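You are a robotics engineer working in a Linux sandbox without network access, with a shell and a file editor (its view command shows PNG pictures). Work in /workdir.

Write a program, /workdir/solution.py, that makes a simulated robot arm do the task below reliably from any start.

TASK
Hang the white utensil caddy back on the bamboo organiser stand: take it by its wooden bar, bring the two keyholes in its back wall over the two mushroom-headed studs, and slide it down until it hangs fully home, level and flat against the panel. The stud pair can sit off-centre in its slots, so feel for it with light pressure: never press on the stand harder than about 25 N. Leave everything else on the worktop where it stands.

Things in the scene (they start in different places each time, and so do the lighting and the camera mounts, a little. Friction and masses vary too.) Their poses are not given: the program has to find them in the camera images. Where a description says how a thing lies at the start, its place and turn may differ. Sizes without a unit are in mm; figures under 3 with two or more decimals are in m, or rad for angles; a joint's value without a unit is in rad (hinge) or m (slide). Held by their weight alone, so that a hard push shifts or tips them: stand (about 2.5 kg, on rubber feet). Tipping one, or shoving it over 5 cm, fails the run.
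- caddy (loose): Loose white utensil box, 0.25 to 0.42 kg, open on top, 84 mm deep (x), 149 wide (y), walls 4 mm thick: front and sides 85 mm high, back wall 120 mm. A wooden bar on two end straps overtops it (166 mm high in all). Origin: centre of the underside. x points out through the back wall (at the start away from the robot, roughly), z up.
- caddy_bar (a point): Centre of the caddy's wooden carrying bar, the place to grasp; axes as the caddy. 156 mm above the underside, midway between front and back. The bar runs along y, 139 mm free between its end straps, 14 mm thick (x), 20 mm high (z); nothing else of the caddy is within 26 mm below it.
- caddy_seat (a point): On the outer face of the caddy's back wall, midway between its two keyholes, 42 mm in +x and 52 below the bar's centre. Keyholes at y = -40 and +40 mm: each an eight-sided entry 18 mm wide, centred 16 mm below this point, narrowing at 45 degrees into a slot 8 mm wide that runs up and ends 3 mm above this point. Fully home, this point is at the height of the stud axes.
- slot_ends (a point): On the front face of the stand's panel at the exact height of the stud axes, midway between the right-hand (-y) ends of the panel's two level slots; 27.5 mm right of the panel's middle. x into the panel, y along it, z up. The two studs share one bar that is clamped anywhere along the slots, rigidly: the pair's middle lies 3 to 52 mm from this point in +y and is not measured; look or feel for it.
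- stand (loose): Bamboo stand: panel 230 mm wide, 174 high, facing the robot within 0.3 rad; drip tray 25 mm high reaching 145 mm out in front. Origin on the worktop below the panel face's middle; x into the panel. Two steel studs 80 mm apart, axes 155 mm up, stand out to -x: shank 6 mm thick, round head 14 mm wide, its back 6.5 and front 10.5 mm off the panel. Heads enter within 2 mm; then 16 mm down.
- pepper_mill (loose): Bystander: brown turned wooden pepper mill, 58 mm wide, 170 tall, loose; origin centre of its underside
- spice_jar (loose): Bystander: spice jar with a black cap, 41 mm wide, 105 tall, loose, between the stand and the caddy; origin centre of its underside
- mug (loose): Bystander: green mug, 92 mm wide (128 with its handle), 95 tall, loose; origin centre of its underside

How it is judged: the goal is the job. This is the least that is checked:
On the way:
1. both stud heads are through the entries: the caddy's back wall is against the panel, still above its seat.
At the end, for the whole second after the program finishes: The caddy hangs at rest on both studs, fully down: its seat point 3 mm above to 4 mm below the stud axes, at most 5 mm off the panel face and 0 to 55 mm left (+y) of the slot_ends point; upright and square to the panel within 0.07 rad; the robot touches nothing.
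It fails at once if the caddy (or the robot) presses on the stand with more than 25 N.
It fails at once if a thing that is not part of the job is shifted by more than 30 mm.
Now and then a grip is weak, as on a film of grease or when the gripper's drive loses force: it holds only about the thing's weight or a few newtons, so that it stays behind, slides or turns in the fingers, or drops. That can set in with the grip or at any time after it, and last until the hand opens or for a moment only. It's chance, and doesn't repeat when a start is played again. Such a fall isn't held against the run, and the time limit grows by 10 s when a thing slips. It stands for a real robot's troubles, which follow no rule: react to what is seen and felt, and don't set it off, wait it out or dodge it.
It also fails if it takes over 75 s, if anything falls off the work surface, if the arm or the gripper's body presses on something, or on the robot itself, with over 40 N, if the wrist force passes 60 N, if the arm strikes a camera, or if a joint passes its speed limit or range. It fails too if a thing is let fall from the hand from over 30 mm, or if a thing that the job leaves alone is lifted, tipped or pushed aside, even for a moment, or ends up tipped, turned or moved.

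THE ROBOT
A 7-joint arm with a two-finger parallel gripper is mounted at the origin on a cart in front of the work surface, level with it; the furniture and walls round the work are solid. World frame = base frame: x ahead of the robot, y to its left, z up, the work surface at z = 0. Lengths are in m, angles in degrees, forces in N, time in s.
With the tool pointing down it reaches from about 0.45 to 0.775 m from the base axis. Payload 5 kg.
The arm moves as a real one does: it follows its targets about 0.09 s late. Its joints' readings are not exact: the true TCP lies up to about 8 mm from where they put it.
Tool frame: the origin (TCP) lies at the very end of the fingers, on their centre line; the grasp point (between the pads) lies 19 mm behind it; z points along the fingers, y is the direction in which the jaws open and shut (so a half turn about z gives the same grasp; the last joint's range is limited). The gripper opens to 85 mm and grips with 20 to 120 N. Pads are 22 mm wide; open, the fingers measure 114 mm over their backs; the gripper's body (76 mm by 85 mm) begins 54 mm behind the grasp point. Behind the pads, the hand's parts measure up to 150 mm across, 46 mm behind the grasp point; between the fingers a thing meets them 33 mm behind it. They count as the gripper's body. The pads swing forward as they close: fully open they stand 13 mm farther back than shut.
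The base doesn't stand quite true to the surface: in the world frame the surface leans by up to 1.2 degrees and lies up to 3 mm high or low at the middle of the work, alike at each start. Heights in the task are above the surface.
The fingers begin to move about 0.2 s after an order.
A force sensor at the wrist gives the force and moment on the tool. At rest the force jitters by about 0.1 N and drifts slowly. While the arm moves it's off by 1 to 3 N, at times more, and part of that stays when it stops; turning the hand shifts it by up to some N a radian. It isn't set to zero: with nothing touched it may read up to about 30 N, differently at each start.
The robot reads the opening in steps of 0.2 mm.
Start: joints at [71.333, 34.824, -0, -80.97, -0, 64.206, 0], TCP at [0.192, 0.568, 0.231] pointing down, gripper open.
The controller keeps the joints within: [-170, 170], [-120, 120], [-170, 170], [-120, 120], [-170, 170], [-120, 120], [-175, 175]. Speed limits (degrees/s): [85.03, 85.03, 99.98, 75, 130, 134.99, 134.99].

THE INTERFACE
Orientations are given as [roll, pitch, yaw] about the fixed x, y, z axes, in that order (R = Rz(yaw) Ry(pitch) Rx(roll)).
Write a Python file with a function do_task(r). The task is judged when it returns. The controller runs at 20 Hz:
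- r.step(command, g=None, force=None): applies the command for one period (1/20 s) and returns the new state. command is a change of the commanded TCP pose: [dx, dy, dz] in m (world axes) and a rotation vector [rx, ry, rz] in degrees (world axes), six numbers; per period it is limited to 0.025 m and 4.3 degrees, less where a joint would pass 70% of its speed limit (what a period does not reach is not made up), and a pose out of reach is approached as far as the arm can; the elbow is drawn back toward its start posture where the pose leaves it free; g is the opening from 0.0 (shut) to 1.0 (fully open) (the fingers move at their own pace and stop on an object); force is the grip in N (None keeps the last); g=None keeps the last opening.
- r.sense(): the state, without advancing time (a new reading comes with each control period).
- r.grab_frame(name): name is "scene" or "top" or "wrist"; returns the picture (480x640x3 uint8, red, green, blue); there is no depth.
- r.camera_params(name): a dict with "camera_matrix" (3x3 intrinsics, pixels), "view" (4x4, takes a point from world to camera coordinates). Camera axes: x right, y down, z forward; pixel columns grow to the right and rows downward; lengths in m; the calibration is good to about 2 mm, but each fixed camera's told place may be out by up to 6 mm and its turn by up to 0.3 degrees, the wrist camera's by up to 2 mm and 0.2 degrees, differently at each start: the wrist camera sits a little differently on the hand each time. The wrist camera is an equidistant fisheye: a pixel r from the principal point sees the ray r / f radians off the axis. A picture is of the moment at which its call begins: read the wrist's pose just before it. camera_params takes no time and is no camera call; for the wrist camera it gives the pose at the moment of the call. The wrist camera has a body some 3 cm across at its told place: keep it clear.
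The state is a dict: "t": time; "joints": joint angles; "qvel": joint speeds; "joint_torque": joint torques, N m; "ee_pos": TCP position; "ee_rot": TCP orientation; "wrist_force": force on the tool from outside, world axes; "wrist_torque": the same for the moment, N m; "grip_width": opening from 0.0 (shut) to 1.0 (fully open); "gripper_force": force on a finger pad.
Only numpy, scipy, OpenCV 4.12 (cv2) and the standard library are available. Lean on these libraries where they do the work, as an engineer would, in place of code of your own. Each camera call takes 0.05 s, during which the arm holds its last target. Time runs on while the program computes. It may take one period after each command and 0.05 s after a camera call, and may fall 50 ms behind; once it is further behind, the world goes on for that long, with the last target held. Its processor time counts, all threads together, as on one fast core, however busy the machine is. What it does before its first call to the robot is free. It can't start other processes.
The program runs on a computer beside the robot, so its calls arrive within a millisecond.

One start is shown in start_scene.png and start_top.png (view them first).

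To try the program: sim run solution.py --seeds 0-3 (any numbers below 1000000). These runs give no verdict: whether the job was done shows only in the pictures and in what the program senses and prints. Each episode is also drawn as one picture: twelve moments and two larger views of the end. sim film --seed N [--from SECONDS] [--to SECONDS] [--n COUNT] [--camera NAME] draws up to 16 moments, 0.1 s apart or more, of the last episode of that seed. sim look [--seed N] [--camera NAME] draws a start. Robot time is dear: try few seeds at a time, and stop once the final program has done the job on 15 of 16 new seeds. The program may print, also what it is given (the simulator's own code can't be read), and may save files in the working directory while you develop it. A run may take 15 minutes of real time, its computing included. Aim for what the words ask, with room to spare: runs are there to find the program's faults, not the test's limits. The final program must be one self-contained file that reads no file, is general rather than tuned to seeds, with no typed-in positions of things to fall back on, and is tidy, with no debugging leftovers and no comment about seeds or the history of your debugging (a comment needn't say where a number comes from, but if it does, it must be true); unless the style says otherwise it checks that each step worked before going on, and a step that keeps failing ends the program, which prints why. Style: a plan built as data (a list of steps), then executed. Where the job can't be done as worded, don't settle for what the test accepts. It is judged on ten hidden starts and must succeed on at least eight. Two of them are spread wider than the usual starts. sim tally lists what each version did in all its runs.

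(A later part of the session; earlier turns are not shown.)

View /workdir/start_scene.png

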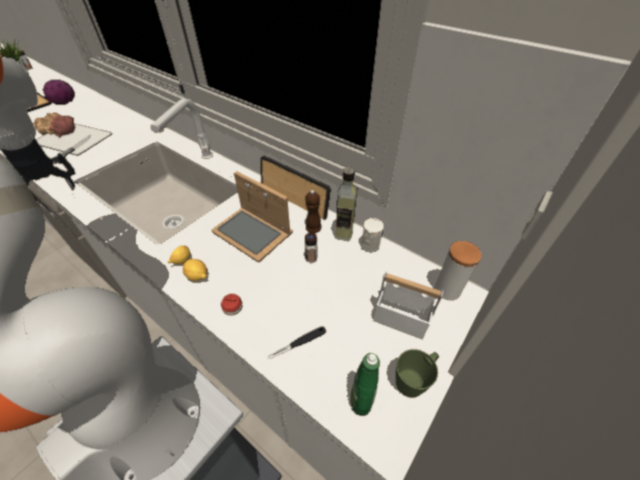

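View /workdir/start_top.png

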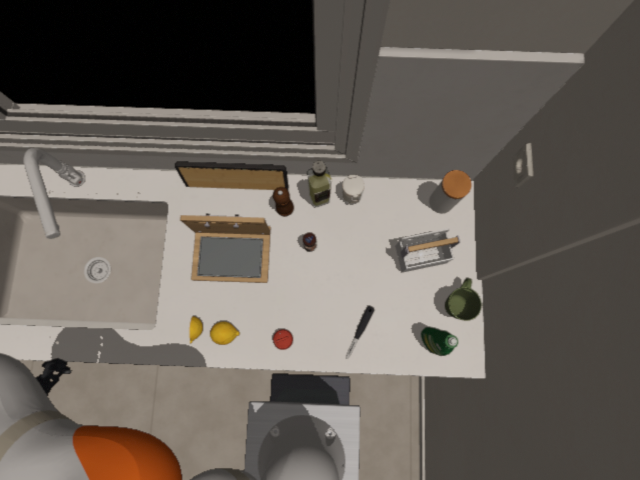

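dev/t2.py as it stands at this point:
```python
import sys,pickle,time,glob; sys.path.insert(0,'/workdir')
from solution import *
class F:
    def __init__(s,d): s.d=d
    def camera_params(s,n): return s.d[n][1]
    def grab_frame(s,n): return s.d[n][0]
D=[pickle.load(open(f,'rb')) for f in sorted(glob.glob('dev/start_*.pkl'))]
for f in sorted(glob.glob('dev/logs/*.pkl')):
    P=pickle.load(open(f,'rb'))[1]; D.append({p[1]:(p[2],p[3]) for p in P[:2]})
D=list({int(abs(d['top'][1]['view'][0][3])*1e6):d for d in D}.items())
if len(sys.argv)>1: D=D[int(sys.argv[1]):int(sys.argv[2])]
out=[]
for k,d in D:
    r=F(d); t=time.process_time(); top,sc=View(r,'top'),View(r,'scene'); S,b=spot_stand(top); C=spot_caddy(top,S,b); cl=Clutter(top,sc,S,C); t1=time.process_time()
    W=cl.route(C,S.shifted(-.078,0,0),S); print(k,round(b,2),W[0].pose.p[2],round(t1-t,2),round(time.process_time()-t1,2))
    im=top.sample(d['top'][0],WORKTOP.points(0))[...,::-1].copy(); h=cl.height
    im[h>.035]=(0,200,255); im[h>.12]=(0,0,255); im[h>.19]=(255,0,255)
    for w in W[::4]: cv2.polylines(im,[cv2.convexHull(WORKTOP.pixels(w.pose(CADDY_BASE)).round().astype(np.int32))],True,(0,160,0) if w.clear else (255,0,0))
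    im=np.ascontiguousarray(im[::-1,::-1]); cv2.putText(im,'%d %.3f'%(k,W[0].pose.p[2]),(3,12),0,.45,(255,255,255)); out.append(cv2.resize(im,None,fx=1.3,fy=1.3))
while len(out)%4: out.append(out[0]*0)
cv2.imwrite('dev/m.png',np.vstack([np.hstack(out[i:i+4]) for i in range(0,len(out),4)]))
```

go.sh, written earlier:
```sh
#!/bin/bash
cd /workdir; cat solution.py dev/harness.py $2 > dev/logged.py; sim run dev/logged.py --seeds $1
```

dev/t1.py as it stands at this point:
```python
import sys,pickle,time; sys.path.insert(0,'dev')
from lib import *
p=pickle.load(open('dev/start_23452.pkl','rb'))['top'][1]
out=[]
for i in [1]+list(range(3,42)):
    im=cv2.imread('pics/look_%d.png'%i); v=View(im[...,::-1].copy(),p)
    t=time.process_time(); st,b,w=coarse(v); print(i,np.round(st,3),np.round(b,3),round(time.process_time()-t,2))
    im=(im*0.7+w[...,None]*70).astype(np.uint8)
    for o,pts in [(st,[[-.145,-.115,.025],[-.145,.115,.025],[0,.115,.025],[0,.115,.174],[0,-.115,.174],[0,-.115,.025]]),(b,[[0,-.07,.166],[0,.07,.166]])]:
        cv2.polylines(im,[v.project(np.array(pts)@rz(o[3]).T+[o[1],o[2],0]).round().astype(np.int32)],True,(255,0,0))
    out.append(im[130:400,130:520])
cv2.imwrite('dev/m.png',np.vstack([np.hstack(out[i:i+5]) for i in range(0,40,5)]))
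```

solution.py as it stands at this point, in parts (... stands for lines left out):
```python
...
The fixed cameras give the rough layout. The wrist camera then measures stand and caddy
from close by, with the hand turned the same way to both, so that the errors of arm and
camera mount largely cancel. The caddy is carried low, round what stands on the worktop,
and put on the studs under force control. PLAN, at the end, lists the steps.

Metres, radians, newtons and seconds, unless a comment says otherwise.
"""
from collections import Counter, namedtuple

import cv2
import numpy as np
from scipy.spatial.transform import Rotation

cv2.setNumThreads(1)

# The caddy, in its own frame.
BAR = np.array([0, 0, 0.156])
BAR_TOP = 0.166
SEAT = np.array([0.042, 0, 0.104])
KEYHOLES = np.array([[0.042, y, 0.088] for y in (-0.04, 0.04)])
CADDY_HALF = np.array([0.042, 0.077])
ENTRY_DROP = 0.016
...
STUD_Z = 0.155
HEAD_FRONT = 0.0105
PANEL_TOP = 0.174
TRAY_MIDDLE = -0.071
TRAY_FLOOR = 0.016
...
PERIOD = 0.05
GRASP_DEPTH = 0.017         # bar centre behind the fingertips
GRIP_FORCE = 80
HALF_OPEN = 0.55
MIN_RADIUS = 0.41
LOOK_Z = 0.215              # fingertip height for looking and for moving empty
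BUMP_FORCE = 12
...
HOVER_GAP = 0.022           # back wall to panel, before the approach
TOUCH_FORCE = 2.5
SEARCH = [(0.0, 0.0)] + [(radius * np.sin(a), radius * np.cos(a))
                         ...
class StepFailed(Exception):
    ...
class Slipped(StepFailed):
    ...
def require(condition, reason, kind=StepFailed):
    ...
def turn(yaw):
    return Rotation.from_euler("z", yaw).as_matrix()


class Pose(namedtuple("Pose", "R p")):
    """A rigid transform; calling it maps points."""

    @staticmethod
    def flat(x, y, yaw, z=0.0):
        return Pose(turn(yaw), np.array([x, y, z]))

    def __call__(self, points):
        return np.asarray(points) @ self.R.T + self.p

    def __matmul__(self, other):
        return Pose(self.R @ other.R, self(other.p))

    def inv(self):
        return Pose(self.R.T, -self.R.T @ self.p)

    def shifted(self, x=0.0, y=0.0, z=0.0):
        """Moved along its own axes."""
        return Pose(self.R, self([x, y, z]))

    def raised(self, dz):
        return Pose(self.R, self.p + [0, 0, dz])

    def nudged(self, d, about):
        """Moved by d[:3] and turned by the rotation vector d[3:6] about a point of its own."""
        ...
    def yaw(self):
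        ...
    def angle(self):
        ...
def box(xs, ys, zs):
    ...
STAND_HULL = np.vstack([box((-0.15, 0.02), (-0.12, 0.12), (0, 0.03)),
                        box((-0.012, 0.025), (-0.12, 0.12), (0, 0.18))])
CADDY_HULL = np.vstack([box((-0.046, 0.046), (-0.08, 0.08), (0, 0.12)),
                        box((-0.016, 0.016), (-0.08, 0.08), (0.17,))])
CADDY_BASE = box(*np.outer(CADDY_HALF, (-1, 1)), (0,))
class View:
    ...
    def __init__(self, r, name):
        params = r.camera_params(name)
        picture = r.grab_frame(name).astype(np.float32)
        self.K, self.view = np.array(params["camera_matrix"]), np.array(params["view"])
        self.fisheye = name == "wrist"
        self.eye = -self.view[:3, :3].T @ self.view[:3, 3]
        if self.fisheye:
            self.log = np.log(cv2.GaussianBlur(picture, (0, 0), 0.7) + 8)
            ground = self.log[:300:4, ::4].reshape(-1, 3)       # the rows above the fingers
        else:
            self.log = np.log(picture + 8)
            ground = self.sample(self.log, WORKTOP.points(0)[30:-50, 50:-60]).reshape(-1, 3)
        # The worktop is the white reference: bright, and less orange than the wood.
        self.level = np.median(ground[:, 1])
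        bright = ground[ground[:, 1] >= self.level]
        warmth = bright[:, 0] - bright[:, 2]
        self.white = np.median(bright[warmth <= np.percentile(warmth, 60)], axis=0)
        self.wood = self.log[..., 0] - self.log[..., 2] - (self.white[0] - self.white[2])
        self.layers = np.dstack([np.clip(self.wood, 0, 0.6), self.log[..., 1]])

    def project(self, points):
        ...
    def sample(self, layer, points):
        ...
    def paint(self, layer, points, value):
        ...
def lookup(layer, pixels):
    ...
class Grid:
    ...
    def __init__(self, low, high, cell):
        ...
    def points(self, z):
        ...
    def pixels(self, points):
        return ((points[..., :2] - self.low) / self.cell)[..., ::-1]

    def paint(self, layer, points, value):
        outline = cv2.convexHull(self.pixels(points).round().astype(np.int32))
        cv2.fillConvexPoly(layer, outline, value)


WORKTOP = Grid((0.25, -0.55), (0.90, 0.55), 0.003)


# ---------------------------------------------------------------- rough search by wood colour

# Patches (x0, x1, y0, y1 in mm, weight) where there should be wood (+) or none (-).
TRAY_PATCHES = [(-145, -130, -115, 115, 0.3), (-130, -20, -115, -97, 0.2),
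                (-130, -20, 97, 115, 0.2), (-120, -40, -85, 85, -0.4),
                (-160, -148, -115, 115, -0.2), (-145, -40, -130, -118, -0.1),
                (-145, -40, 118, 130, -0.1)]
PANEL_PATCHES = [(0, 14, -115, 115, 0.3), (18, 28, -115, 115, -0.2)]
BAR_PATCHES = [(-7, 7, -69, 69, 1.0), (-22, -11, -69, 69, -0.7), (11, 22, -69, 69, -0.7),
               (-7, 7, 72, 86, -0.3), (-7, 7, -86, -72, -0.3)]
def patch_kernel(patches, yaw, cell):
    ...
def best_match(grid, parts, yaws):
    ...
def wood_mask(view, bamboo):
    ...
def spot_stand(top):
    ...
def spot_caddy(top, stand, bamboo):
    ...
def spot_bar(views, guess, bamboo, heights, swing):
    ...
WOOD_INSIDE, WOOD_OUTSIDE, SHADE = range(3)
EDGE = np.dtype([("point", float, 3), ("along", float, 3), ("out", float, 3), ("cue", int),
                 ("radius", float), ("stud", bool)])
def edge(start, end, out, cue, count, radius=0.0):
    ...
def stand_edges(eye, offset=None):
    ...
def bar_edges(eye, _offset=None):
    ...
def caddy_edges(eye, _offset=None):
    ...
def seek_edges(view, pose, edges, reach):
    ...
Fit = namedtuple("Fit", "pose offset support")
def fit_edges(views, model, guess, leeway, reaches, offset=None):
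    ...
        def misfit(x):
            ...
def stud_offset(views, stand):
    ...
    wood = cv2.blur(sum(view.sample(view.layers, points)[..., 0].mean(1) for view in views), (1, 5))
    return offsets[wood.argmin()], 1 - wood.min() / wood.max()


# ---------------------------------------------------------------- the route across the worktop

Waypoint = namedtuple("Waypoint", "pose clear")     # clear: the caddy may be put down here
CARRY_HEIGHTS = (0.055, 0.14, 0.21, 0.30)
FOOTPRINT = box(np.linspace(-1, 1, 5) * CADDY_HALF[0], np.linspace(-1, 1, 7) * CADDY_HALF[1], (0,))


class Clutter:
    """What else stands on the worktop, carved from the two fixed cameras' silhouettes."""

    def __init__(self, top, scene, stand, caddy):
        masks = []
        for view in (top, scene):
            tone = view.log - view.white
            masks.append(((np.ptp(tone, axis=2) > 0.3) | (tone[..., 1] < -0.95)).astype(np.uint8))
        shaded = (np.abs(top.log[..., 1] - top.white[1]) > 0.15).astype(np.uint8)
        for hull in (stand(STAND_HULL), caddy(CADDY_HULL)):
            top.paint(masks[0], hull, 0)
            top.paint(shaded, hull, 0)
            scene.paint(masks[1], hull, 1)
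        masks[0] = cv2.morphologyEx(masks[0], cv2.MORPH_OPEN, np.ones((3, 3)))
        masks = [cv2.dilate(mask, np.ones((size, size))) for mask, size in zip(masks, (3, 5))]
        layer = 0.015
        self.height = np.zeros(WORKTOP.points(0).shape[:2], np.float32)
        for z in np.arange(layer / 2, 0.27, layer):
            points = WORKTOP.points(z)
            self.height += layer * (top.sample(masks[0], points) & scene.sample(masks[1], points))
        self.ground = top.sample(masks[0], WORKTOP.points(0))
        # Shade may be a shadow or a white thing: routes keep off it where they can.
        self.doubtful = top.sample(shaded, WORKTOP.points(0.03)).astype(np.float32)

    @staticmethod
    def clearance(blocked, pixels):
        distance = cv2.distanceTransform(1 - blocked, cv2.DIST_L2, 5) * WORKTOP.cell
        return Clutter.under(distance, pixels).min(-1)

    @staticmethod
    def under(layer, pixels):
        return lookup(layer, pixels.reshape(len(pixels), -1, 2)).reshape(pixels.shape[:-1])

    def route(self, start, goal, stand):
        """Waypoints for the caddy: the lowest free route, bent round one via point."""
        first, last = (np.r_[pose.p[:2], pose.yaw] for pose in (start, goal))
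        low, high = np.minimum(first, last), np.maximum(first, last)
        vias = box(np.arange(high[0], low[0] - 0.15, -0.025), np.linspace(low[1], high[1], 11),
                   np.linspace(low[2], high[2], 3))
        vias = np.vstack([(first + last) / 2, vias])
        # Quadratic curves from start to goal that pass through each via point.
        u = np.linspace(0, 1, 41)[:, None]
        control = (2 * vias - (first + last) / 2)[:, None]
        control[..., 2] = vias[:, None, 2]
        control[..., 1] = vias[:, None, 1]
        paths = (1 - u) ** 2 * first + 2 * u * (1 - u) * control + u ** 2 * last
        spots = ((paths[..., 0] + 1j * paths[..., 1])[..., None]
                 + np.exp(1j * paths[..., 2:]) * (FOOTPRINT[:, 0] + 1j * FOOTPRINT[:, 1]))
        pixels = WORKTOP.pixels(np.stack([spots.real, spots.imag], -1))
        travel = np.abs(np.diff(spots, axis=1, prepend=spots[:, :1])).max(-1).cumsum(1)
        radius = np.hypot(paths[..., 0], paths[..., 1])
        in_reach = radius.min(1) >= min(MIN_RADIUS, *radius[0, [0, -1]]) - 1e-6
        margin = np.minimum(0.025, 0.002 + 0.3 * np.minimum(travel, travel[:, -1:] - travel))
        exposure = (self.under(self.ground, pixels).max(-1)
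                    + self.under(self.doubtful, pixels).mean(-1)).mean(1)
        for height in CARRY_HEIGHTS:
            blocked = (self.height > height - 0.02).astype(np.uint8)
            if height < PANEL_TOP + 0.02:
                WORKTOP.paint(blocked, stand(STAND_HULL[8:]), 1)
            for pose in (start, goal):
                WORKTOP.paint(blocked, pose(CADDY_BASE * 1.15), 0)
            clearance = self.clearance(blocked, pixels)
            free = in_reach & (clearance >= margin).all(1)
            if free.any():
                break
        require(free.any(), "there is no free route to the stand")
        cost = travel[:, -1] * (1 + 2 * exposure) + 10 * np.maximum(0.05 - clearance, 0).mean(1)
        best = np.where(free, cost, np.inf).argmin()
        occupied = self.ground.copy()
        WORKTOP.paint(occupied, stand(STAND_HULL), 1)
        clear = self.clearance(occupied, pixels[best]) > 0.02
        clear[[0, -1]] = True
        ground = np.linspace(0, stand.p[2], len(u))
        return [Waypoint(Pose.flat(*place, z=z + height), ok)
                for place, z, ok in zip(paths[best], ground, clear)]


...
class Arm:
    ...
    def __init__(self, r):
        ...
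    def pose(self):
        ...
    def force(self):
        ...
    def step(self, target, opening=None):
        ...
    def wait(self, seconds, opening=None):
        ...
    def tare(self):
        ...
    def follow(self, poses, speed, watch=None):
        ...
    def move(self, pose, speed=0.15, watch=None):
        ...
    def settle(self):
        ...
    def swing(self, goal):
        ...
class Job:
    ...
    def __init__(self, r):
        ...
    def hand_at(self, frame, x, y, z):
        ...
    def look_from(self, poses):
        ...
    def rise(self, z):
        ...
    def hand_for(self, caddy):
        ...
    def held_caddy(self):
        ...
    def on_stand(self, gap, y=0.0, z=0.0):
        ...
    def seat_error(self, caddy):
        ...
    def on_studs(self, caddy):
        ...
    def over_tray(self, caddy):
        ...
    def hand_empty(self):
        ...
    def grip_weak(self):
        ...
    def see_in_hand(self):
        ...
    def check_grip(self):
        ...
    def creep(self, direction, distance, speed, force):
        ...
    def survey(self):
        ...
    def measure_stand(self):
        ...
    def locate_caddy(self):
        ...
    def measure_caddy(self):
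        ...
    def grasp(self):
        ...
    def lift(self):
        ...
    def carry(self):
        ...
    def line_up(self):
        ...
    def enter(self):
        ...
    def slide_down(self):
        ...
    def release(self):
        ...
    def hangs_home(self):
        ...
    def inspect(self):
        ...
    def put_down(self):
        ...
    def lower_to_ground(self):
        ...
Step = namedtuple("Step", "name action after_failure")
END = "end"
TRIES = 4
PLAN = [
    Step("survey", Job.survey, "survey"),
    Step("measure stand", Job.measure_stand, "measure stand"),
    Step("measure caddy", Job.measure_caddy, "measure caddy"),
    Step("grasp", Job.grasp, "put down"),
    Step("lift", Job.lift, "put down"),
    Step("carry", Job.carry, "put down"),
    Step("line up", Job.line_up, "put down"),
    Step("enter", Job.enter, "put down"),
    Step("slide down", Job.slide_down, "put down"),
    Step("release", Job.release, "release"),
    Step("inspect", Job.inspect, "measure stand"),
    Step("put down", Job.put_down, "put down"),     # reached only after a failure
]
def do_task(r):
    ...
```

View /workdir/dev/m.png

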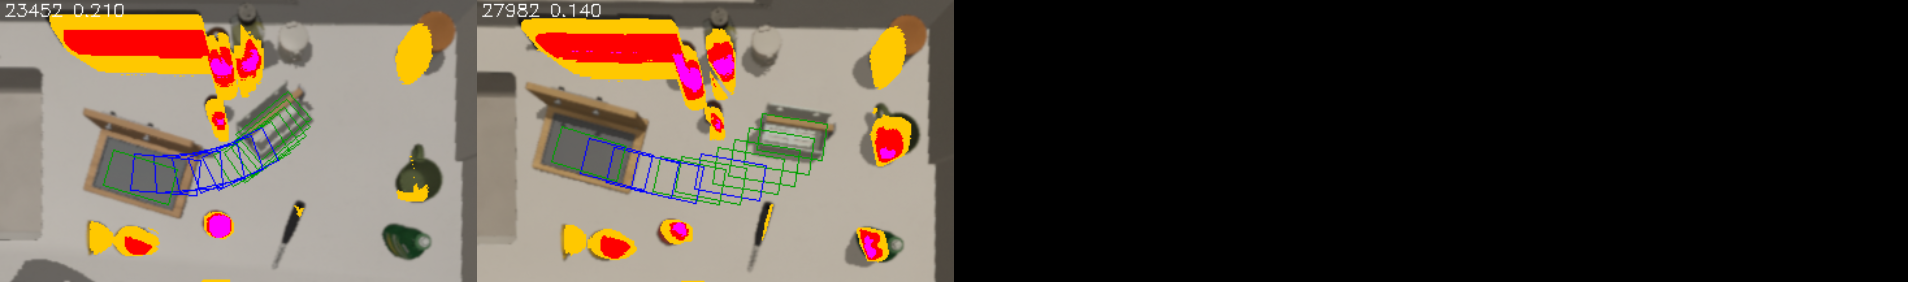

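```bash
cd /workdir; cat > dev/t3.py <<'E'
exec(open('dev/t2.py').read().split('out=[]')[0])
out=[]
for k,d in D:
    r=F(d); row=[]
    for n in('top','scene'):
        v=View(r,n); tone=v.log-v.white; m=((np.ptp(tone, axis=2) > 0.3) | (tone[..., 1] < -0.95)); print(np.exp(v.white)-8)
        im=d[n][0][...,::-1].copy(); row.append(im.copy()) if n=='scene' else 0; im[m]=(0,0,255); row.append(im)
    out.append(np.hstack(row))
cv2.imwrite('dev/m.png',np.vstack(out))
E
python3 dev/t3.py
```

View /workdir/dev/m.png

View /workdir/pics/film_6_0.png

```text
[179.78867 174.24757 168.00002]
[239.99997 235.99995 229.99983]
[184.00009 175.78857 162.30362]
[243.99998 237.99988 224.99997]
```

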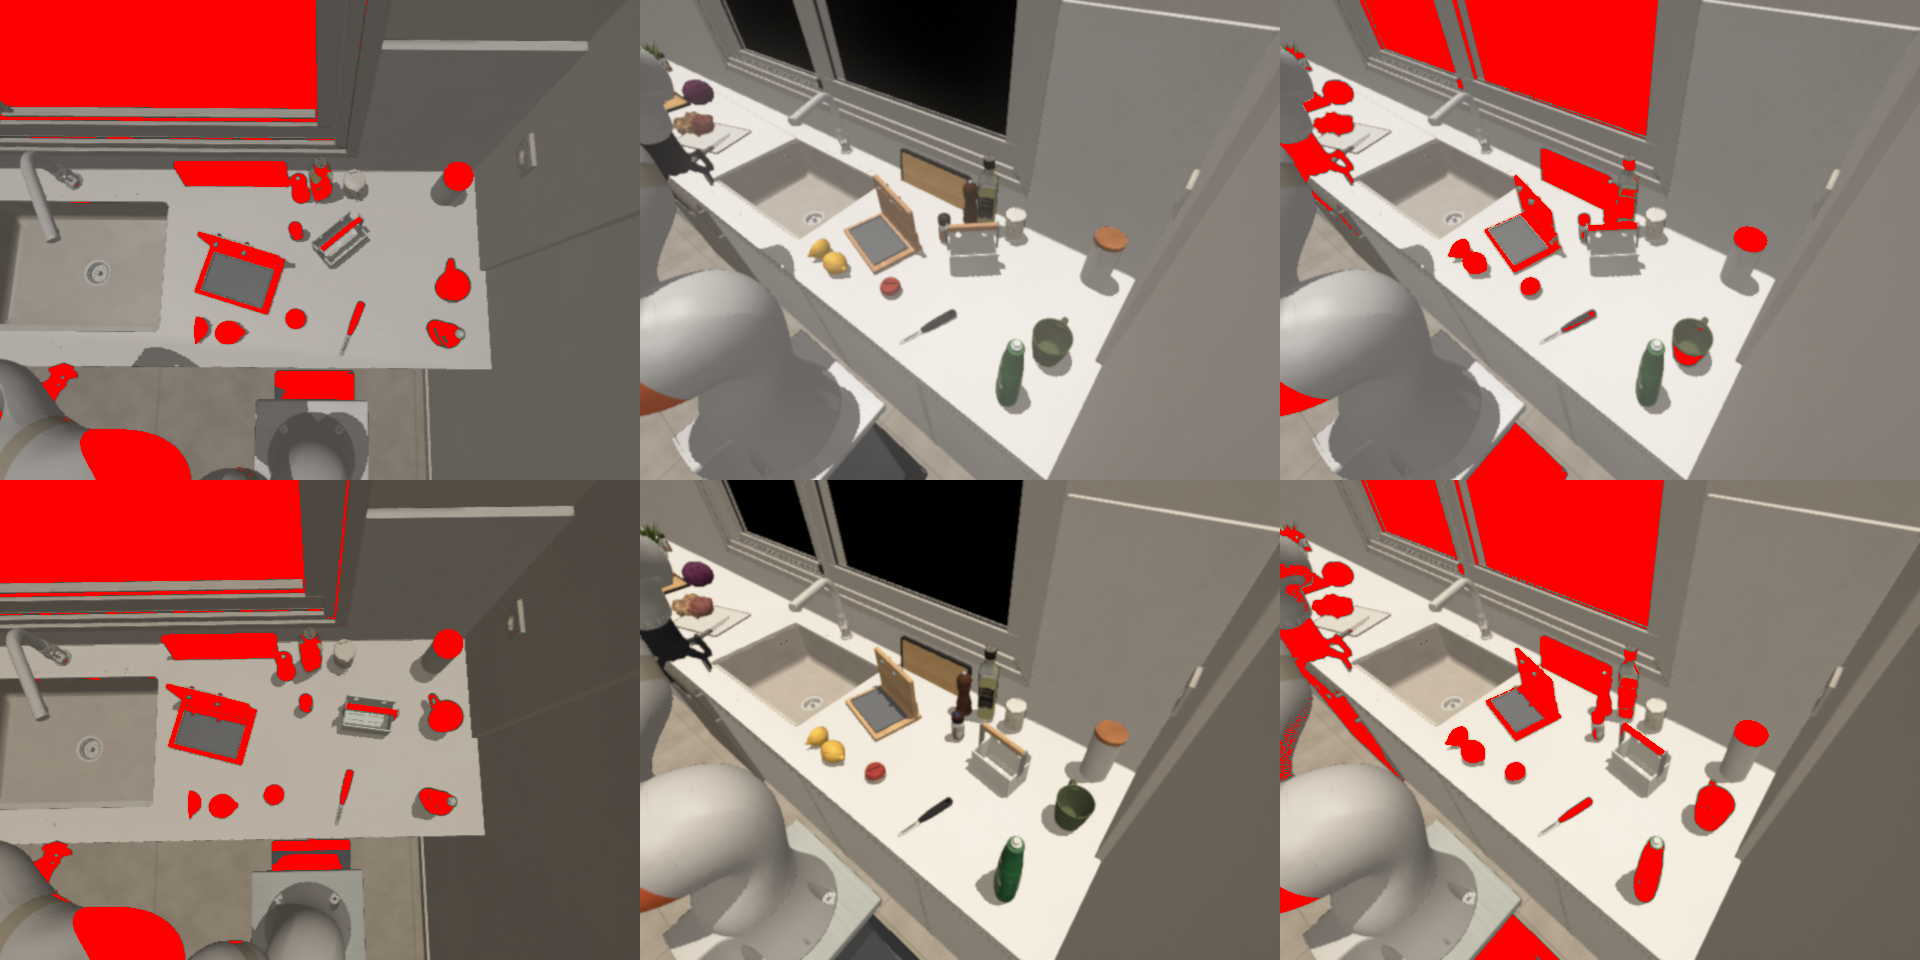

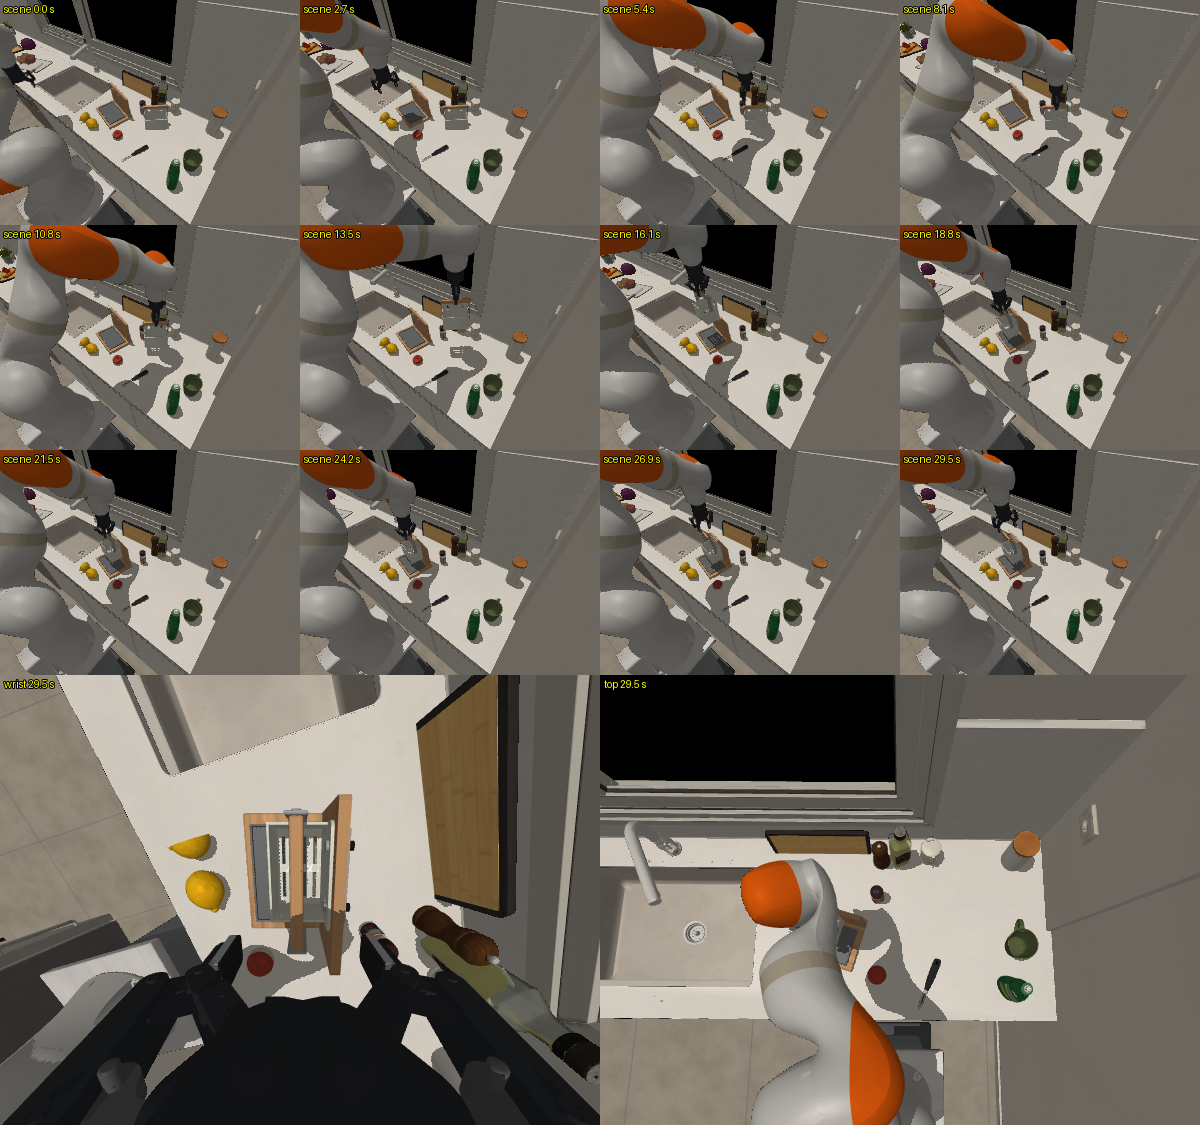

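```bash
cd /workdir; cat > dev/t4.py <<'E'
exec(open('dev/t2.py').read().split('out=[]')[0])
p=D[0][1]['top'][1]; out=[]
for i in [1]+list(range(3,42)):
    im=cv2.imread('pics/look_%d.png'%i); v=View(F({'top':(im[...,::-1].copy(),p)}),'top')
    tone=cv2.GaussianBlur(v.log,(0,0),.8)-v.white
    im=im.copy(); im[tone[...,1]<-.2]=(255,200,150); im[tone[...,1]<-.62]=(255,0,0); im[np.ptp(tone,axis=2)>.2]=(0,0,255)
    out.append(im[140:390,140:510])
cv2.imwrite('dev/m.png',np.vstack([np.hstack(out[i:i+5]) for i in range(0,40,5)]))
E
python3 dev/t4.py
```

View /workdir/dev/m.png

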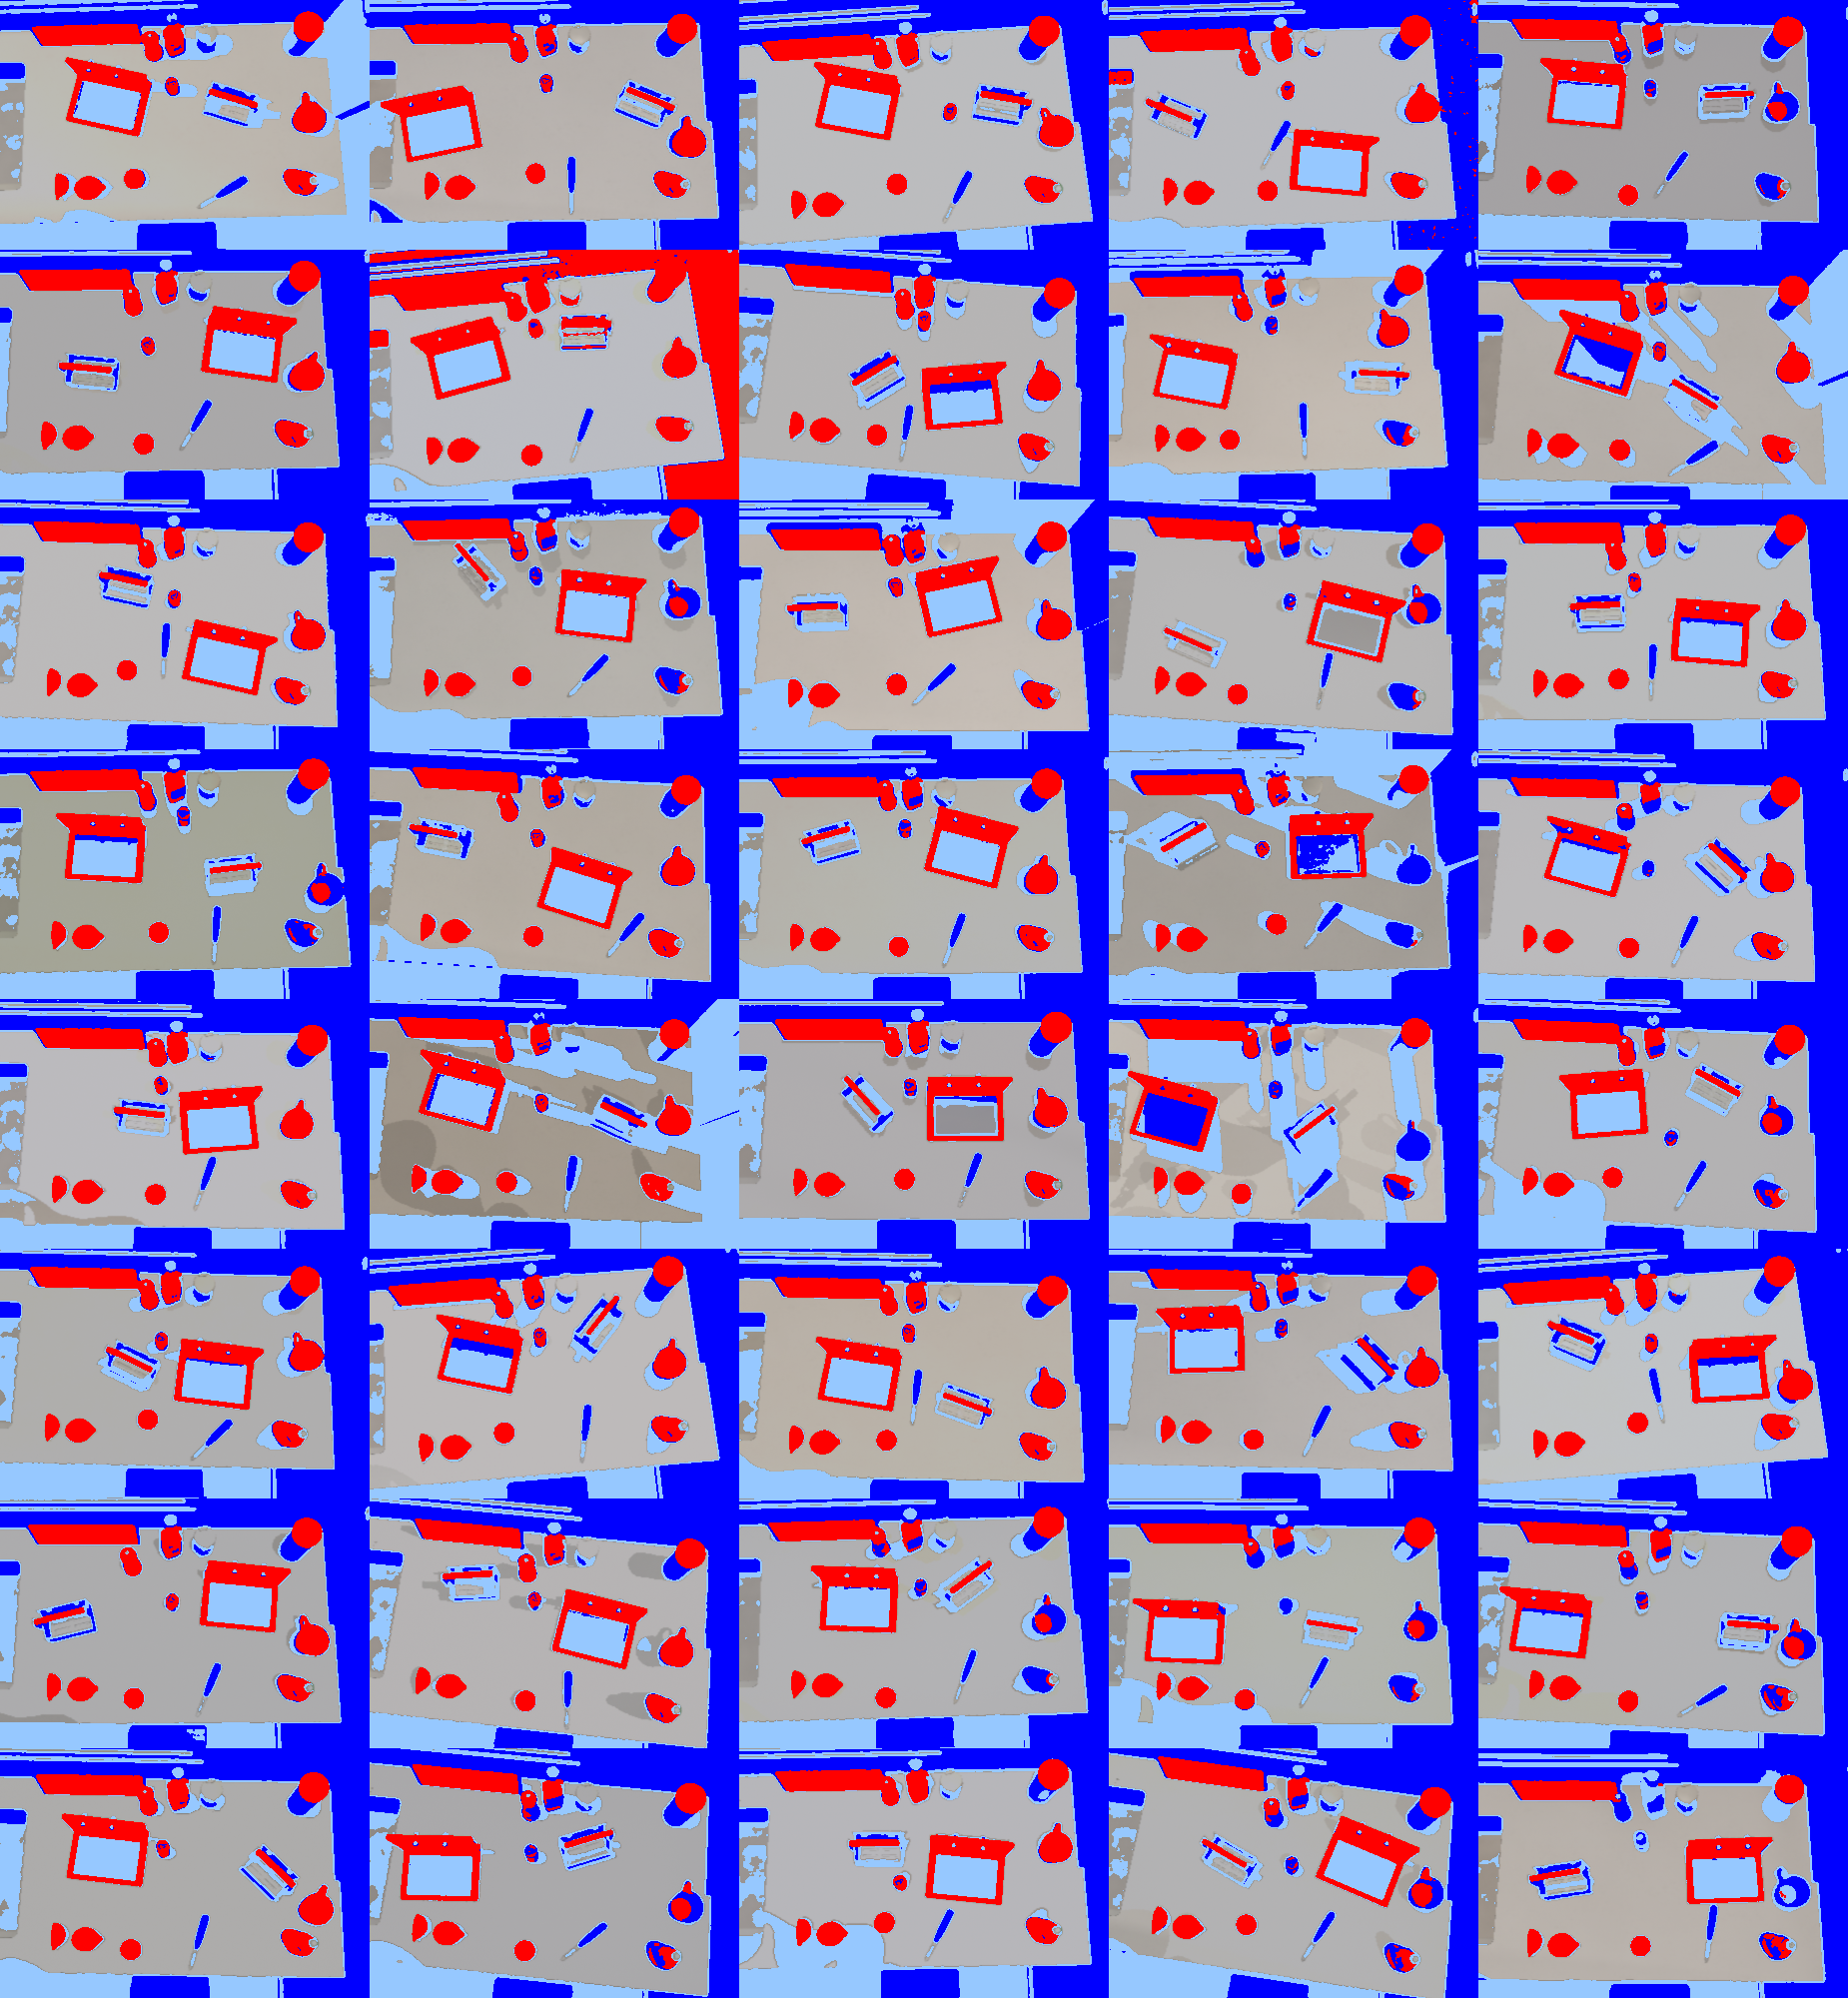

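```bash
cd /workdir; python3 - <<'E'
s=open('solution.py').read()
a=s.index("    def __init__(self, top, scene, stand, caddy):"); b=s.index("    @staticmethod\n    def clearance")
s=s[:a]+'''    def __init__(self, top, scene, stand, caddy):
        # Shade may be a shadow or a pale thing; only what is dark or coloured is sure to be a thing.
        tones = [cv2.GaussianBlur(view.log, (0, 0), 0.8) - view.white for view in (top, scene)]
        shade, not_bare = (((t[..., 1] < -0.17) | (np.ptp(t, axis=2) > 0.15)).astype(np.uint8)
                           for t in tones)
        light = np.exp(tones[0][..., 1])
        black = np.percentile(top.sample(light, WORKTOP.points(0)[MIDDLE]), 0.3)
        things = ((light < black + 0.45 * (1 - black))
                  | (np.ptp(tones[0], axis=2) > 0.22)).astype(np.uint8)
        for hull in (stand(STAND_HULL), caddy(CADDY_HULL)):
            top.paint(things, hull, 0)
            top.paint(shade, hull, 0)
            scene.paint(not_bare, hull, 1)
        things = cv2.morphologyEx(things, cv2.MORPH_OPEN, np.ones((3, 3)))
        things |= cv2.dilate(things, np.ones((5, 5))) & shade
        not_bare = cv2.dilate(not_bare, np.ones((5, 5)))
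        self.ground = top.sample(things, WORKTOP.points(0))
        self.doubtful = top.sample(shade, WORKTOP.points(0.03)).astype(np.float32)
        # A column is taken to be filled up to where either camera sees past it.
        layer, filled = 0.01, np.ones_like(self.ground)
        self.height = np.zeros(filled.shape)
        for z in np.arange(layer, 0.27, layer):
            points = WORKTOP.points(z)
            filled &= top.sample(things, points) & scene.sample(not_bare, points)
            self.height += layer * filled

'''+s[b:]
s=s.replace("WORKTOP.points(0)[30:-50, 50:-60]","WORKTOP.points(0)[MIDDLE]")
s=s.replace("WORKTOP = Grid((0.25, -0.55), (0.90, 0.55), 0.003)\n","WORKTOP = Grid((0.25, -0.55), (0.90, 0.55), 0.003)\nMIDDLE = np.s_[30:-50, 50:-60]      # the part of it that is clear of walls, sink and floor\n")
a=s.index("    def route(self"); b=s.index("        spots = (")
s=s[:a]+'''    @staticmethod
    def curves(start, goal):
        """Cubic curves (x, y, yaw) from start to goal that bow more or less toward the robot."""
        first, last = (np.r_[pose.p[:2], pose.yaw] for pose in (start, goal))
        controls = np.array([
            [first, first + (last - first) * (0, y1, a1) + (x1, 0, 0),
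             last - (last - first) * (0, y2, a2) + (x2, 0, 0), last]
            for x1, y1, x2, y2, (a1, a2) in product(
                (0, -0.05, -0.1, -0.15, -0.22, -0.3), (0, 0.33, 0.6),
                (0.05, 0, -0.04, -0.09, -0.16), (0.1, 0.33, 0.6), ((0, 0.6), (0.3, 0.3), (1, 0)))])
        u = np.linspace(0, 1, 41)[:, None]
        return np.hstack([(1 - u) ** 3, 3 * u * (1 - u) ** 2, 3 * u ** 2 * (1 - u), u ** 3]) @ controls

    def route(self, start, goal, stand):
        """Waypoints for the caddy: the best free curve at the lowest height that has one."""
        paths = self.curves(start, goal)
'''+s[b:]
s=s.replace("ground = np.linspace(0, stand.p[2], len(u))","ground = np.linspace(0, stand.p[2], len(clear))")
s=s.replace("from collections import Counter, namedtuple\n","from collections import Counter, namedtuple\nfrom itertools import product\n")
s=s.replace("(self.height > height - 0.02)","(self.height > height - 0.018)").replace("CARRY_HEIGHTS = (0.055, 0.14, 0.21, 0.30)","CARRY_HEIGHTS = (0.055, 0.085, 0.14, 0.21, 0.30)")
open('solution.py','w').write(s)
E
OMP_NUM_THREADS=1 python3 dev/t2.py; dev/go.sh 2-7;  OMP_NUM_THREADS=1 python3 dev/t2.py
```

View /workdir/dev/m.png

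```text
23452 0.44 0.21 0.72 0.15
27982 0.47 0.055 0.7 0.11
seed 2: ran (26.55 s, 0.9 s of it while the program computed)
  peaks (forces smoothed over 0.04 s; joint_speed as a share of its limit): {'wrist_N': 4.85, 'joint_speed': 0.48}
  printed:
      0.0 survey stand [ 0.66  0.17 -0.24] caddy [ 0.57 -0.18 -0.35] side 1 
      0.8 measure stand off 7.5 rpy [  0.57   0.07 -14.43] n256
      4.8 measure caddy z -5.0 rpy [  0.84   0.45 -19.36] n234
      7.5 grasp  n70 n71 dk(0.0 0.1 -0.1 0.0)
      9.9 lift h=0.055 n70 dk(-0.0 0.1 -0.1 0.0)
      15.2 line up  n81 dk(0.1 0.4 0.1 0.4) n116 ds[-0.2  0.4  0. ]
      16.1 enter seat [-0.1 -0.  15.7] F [-5.2  0.2  1.4] n82 dk(0.0 0.4 -0.0 0.3)
      19.1 slide down seat [ 1.  -0.1 -0.1] F [-0.8 -0.6  5.5] n80 dk(0.1 0.3 -0.0 0.3)
      23.7 inspect seat [ 2.6 -0.3  0.2] ang 0.020 n109 n97 n139 n256 n251 n179
    The caddy hangs: its seat is 2.6 mm off the panel, +0.2 mm from the stud axes.
      key 15670
seed 3: ran (28.77 s, 0.92 s of it while the program computed)
  peaks (forces smoothed over 0.04 s; joint_speed as a share of its limit): {'wrist_N': 4.38, 'joint_speed': 0.51}
  printed:
      0.0 survey stand [0.58 0.31 0.2 ] caddy [ 0.57 -0.31 -0.4 ] side 1 
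      0.8 measure stand off -3.0 rpy [ 0.47  0.13 10.76] n284
      4.3 measure caddy z -6.1 rpy [  0.66   0.6  -24.02] n216
      8.2 grasp  n66 n67 dk(0.1 0.2 0.8 1.0)
      10.6 lift h=0.055 n80 dk(-0.1 0.2 0.3 0.6)
      17.6 line up  n78 dk(-0.0 0.4 0.4 0.9) n116 ds[-0.1  0.1  0.1]
      18.4 enter seat [ 0.2 -0.  15.7] F [-4.5  0.2  1.1] n81 dk(0.0 0.3 0.7 0.9)
      21.4 slide down seat [ 1.3 -0.   0.4] F [-0.9  0.2  6.2] n76 dk(0.2 0.2 0.6 0.9)
      25.9 inspect seat [ 3.  -0.2  0.7] ang 0.023 n110 n95 n155 n238 n239 n176
    The caddy hangs: its seat is 3.0 mm off the panel, +0.7 mm from the stud axes.
      key 26308
seed 4: ran (28.82 s, 0.92 s of it while the program computed)
  peaks (forces smoothed over 0.04 s; joint_speed as a share of its limit): {'wrist_N': 5.62, 'joint_speed': 0.5}
  printed:
      0.0 survey stand [ 0.67  0.13 -0.28] caddy [ 0.58 -0.28 -0.25] side 1 
      0.8 measure stand off 2.4 rpy [  0.73   0.38 -14.55] n261
      5.0 measure caddy z -7.3 rpy [  0.86   0.32 -14.12] n224
      8.0 grasp  n75 n75 dk(0.0 0.1 -0.5 -0.3)
      10.5 lift h=0.085 n77 dk(-0.0 0.1 -0.4 -0.3)
      17.6 line up  n82 dk(0.1 0.2 -0.2 -0.0) n106 ds[-0.   0.2  0.3]
      18.7 enter seat [ 0.1 -0.  15.7] F [-3.6 -0.   1.2] n81 dk(0.1 0.2 -0.2 0.0)
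      21.6 slide down seat [ 1.2 -0.   0.9] F [-1.4 -0.3  6.1] n80 dk(0.2 -0.0 0.0 -0.0)
      25.9 inspect seat [ 2.8 -0.5  0.8] ang 0.024 n112 n112 n152 n245 n247 n177
    The caddy hangs: its seat is 2.8 mm off the panel, +0.8 mm from the stud axes.
      key 2528
seed 5: ran (33.52 s, 0.92 s of it while the program computed)
  peaks (forces smoothed over 0.04 s; joint_speed as a share of its limit): {'wrist_N': 4.35, 'joint_speed': 0.34}
  printed:
      0.0 survey stand [ 0.47 -0.16 -0.12] caddy [ 0.56  0.29 -0.45] side 1 
      0.7 measure stand off 23.8 rpy [ 1.05  0.07 -7.78] n280
      6.3 measure caddy z 0.4 rpy [  0.5    0.45 -24.75] n216
      9.9 grasp  n67 n75 dk(0.0 0.2 0.3 -0.2)
      12.3 lift h=0.210 n74 dk(-0.1 0.3 -0.1 -0.5)
      20.7 line up  n77 dk(-0.1 0.7 0.2 0.2) n98 ds[-0.7 -0.6  0.1]
      23.3 enter seat [ 0.5  0.  15.8] F [-3.5 -0.1  1. ] n79 dk(-0.1 0.7 0.2 0.1)
      26.2 slide down seat [ 1.6  0.  -0.2] F [-0.9 -0.1  5.2] n73 dk(0.1 0.8 0.3 0.3)
      30.7 inspect seat [3.1 0.6 0.2] ang 0.020 n107 n96 n140 n255 n253 n170
    The caddy hangs: its seat is 3.1 mm off the panel, +0.2 mm from the stud axes.
      key 14437
seed 6: ran (26.75 s, 0.85 s of it while the program computed)
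  peaks (forces smoothed over 0.04 s; joint_speed as a share of its limit): {'wrist_N': 5.21, 'joint_speed': 0.49}
  printed:
      0.0 survey stand [ 0.65  0.17 -0.08] caddy [ 0.59 -0.24  0.05] side 1 
      0.7 measure stand off -18.1 rpy [ 0.65  0.3  -4.54] n269
      4.8 measure caddy z -3.6 rpy [0.77 0.23 3.58] n231
      7.8 grasp  n70 n70 dk(-0.0 0.2 -0.6 -0.3)
      10.3 lift h=0.055 n69 dk(-0.1 0.2 -0.7 -0.5)
      15.7 line up  n80 dk(-0.1 0.2 -0.4 0.0) n118 ds[-0.1  0.2  0.4]
      16.6 enter seat [-0.  -0.1 15.7] F [-4.8 -0.1  1.4] n77 dk(-0.1 0.2 -0.4 -0.0)
      19.5 slide down seat [ 1.  -0.   1.1] F [-1.1  0.   5.9] n77 dk(0.1 0.1 -0.5 -0.3)
      23.9 inspect seat [ 2.9 -0.4  1. ] ang 0.022 n116 n114 n165 n245 n245 n171
    The caddy hangs: its seat is 2.9 mm off the panel, +1.0 mm from the stud axes.
      key 57210
seed 7: ran (29.57 s, 0.92 s of it while the program computed)
  peaks (forces smoothed over 0.04 s; joint_speed as a share of its limit): {'wrist_N': 5.61, 'joint_speed': 0.55}
  printed:
      0.0 survey stand [ 0.65 -0.26 -0.16] caddy [ 0.52  0.19 -0.1 ] side 1 
      0.8 measure stand off -1.6 rpy [ 1.01  0.16 -9.64] n288
      7.0 measure caddy z 0.5 rpy [ 0.25  0.32 -6.8 ] n239
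      10.5 grasp  n73 n74 dk(0.0 0.2 0.4 0.4)
      12.9 lift h=0.055 n77 dk(-0.0 0.1 0.2 0.2)
      18.4 line up  n83 dk(0.0 0.3 0.3 0.6) n116 ds[-0.3 -0.3  0.2]
      19.4 enter seat [ 0.3  0.  15.7] F [-4.1 -0.2  0.9] n82 dk(0.0 0.4 0.3 0.5)
      22.2 slide down seat [1.3 0.  0.5] F [-0.6  0.   4.7] n81 dk(0.1 0.3 0.3 0.5)
      26.7 inspect seat [2.9 0.2 0.7] ang 0.022 n108 n96 n146 n252 n250 n167
    The caddy hangs: its seat is 2.9 mm off the panel, +0.7 mm from the stud axes.
      key 49816
seed 2 drawn, picture: /workdir/pics/film_12_2.png
seed 3 drawn, picture: /workdir/pics/film_12_3.png
seed 4 drawn, picture: /workdir/pics/film_12_4.png
seed 5 drawn, picture: /workdir/pics/film_12_5.png
seed 6 drawn, picture: /workdir/pics/film_12_6.png
seed 7 drawn, picture: /workdir/pics/film_12_7.png
6 run
23452 0.44 0.21 0.62 0.09
27982 0.47 0.055 0.61 0.05
14437 0.52 0.21 0.6 0.09
15670 0.45 0.055 0.6 0.05
2528 0.41 0.085 0.62 0.06
26308 0.43 0.055 0.61 0.06
49816 0.55 0.055 0.6 0.06
57210 0.35 0.055 0.61 0.06
```

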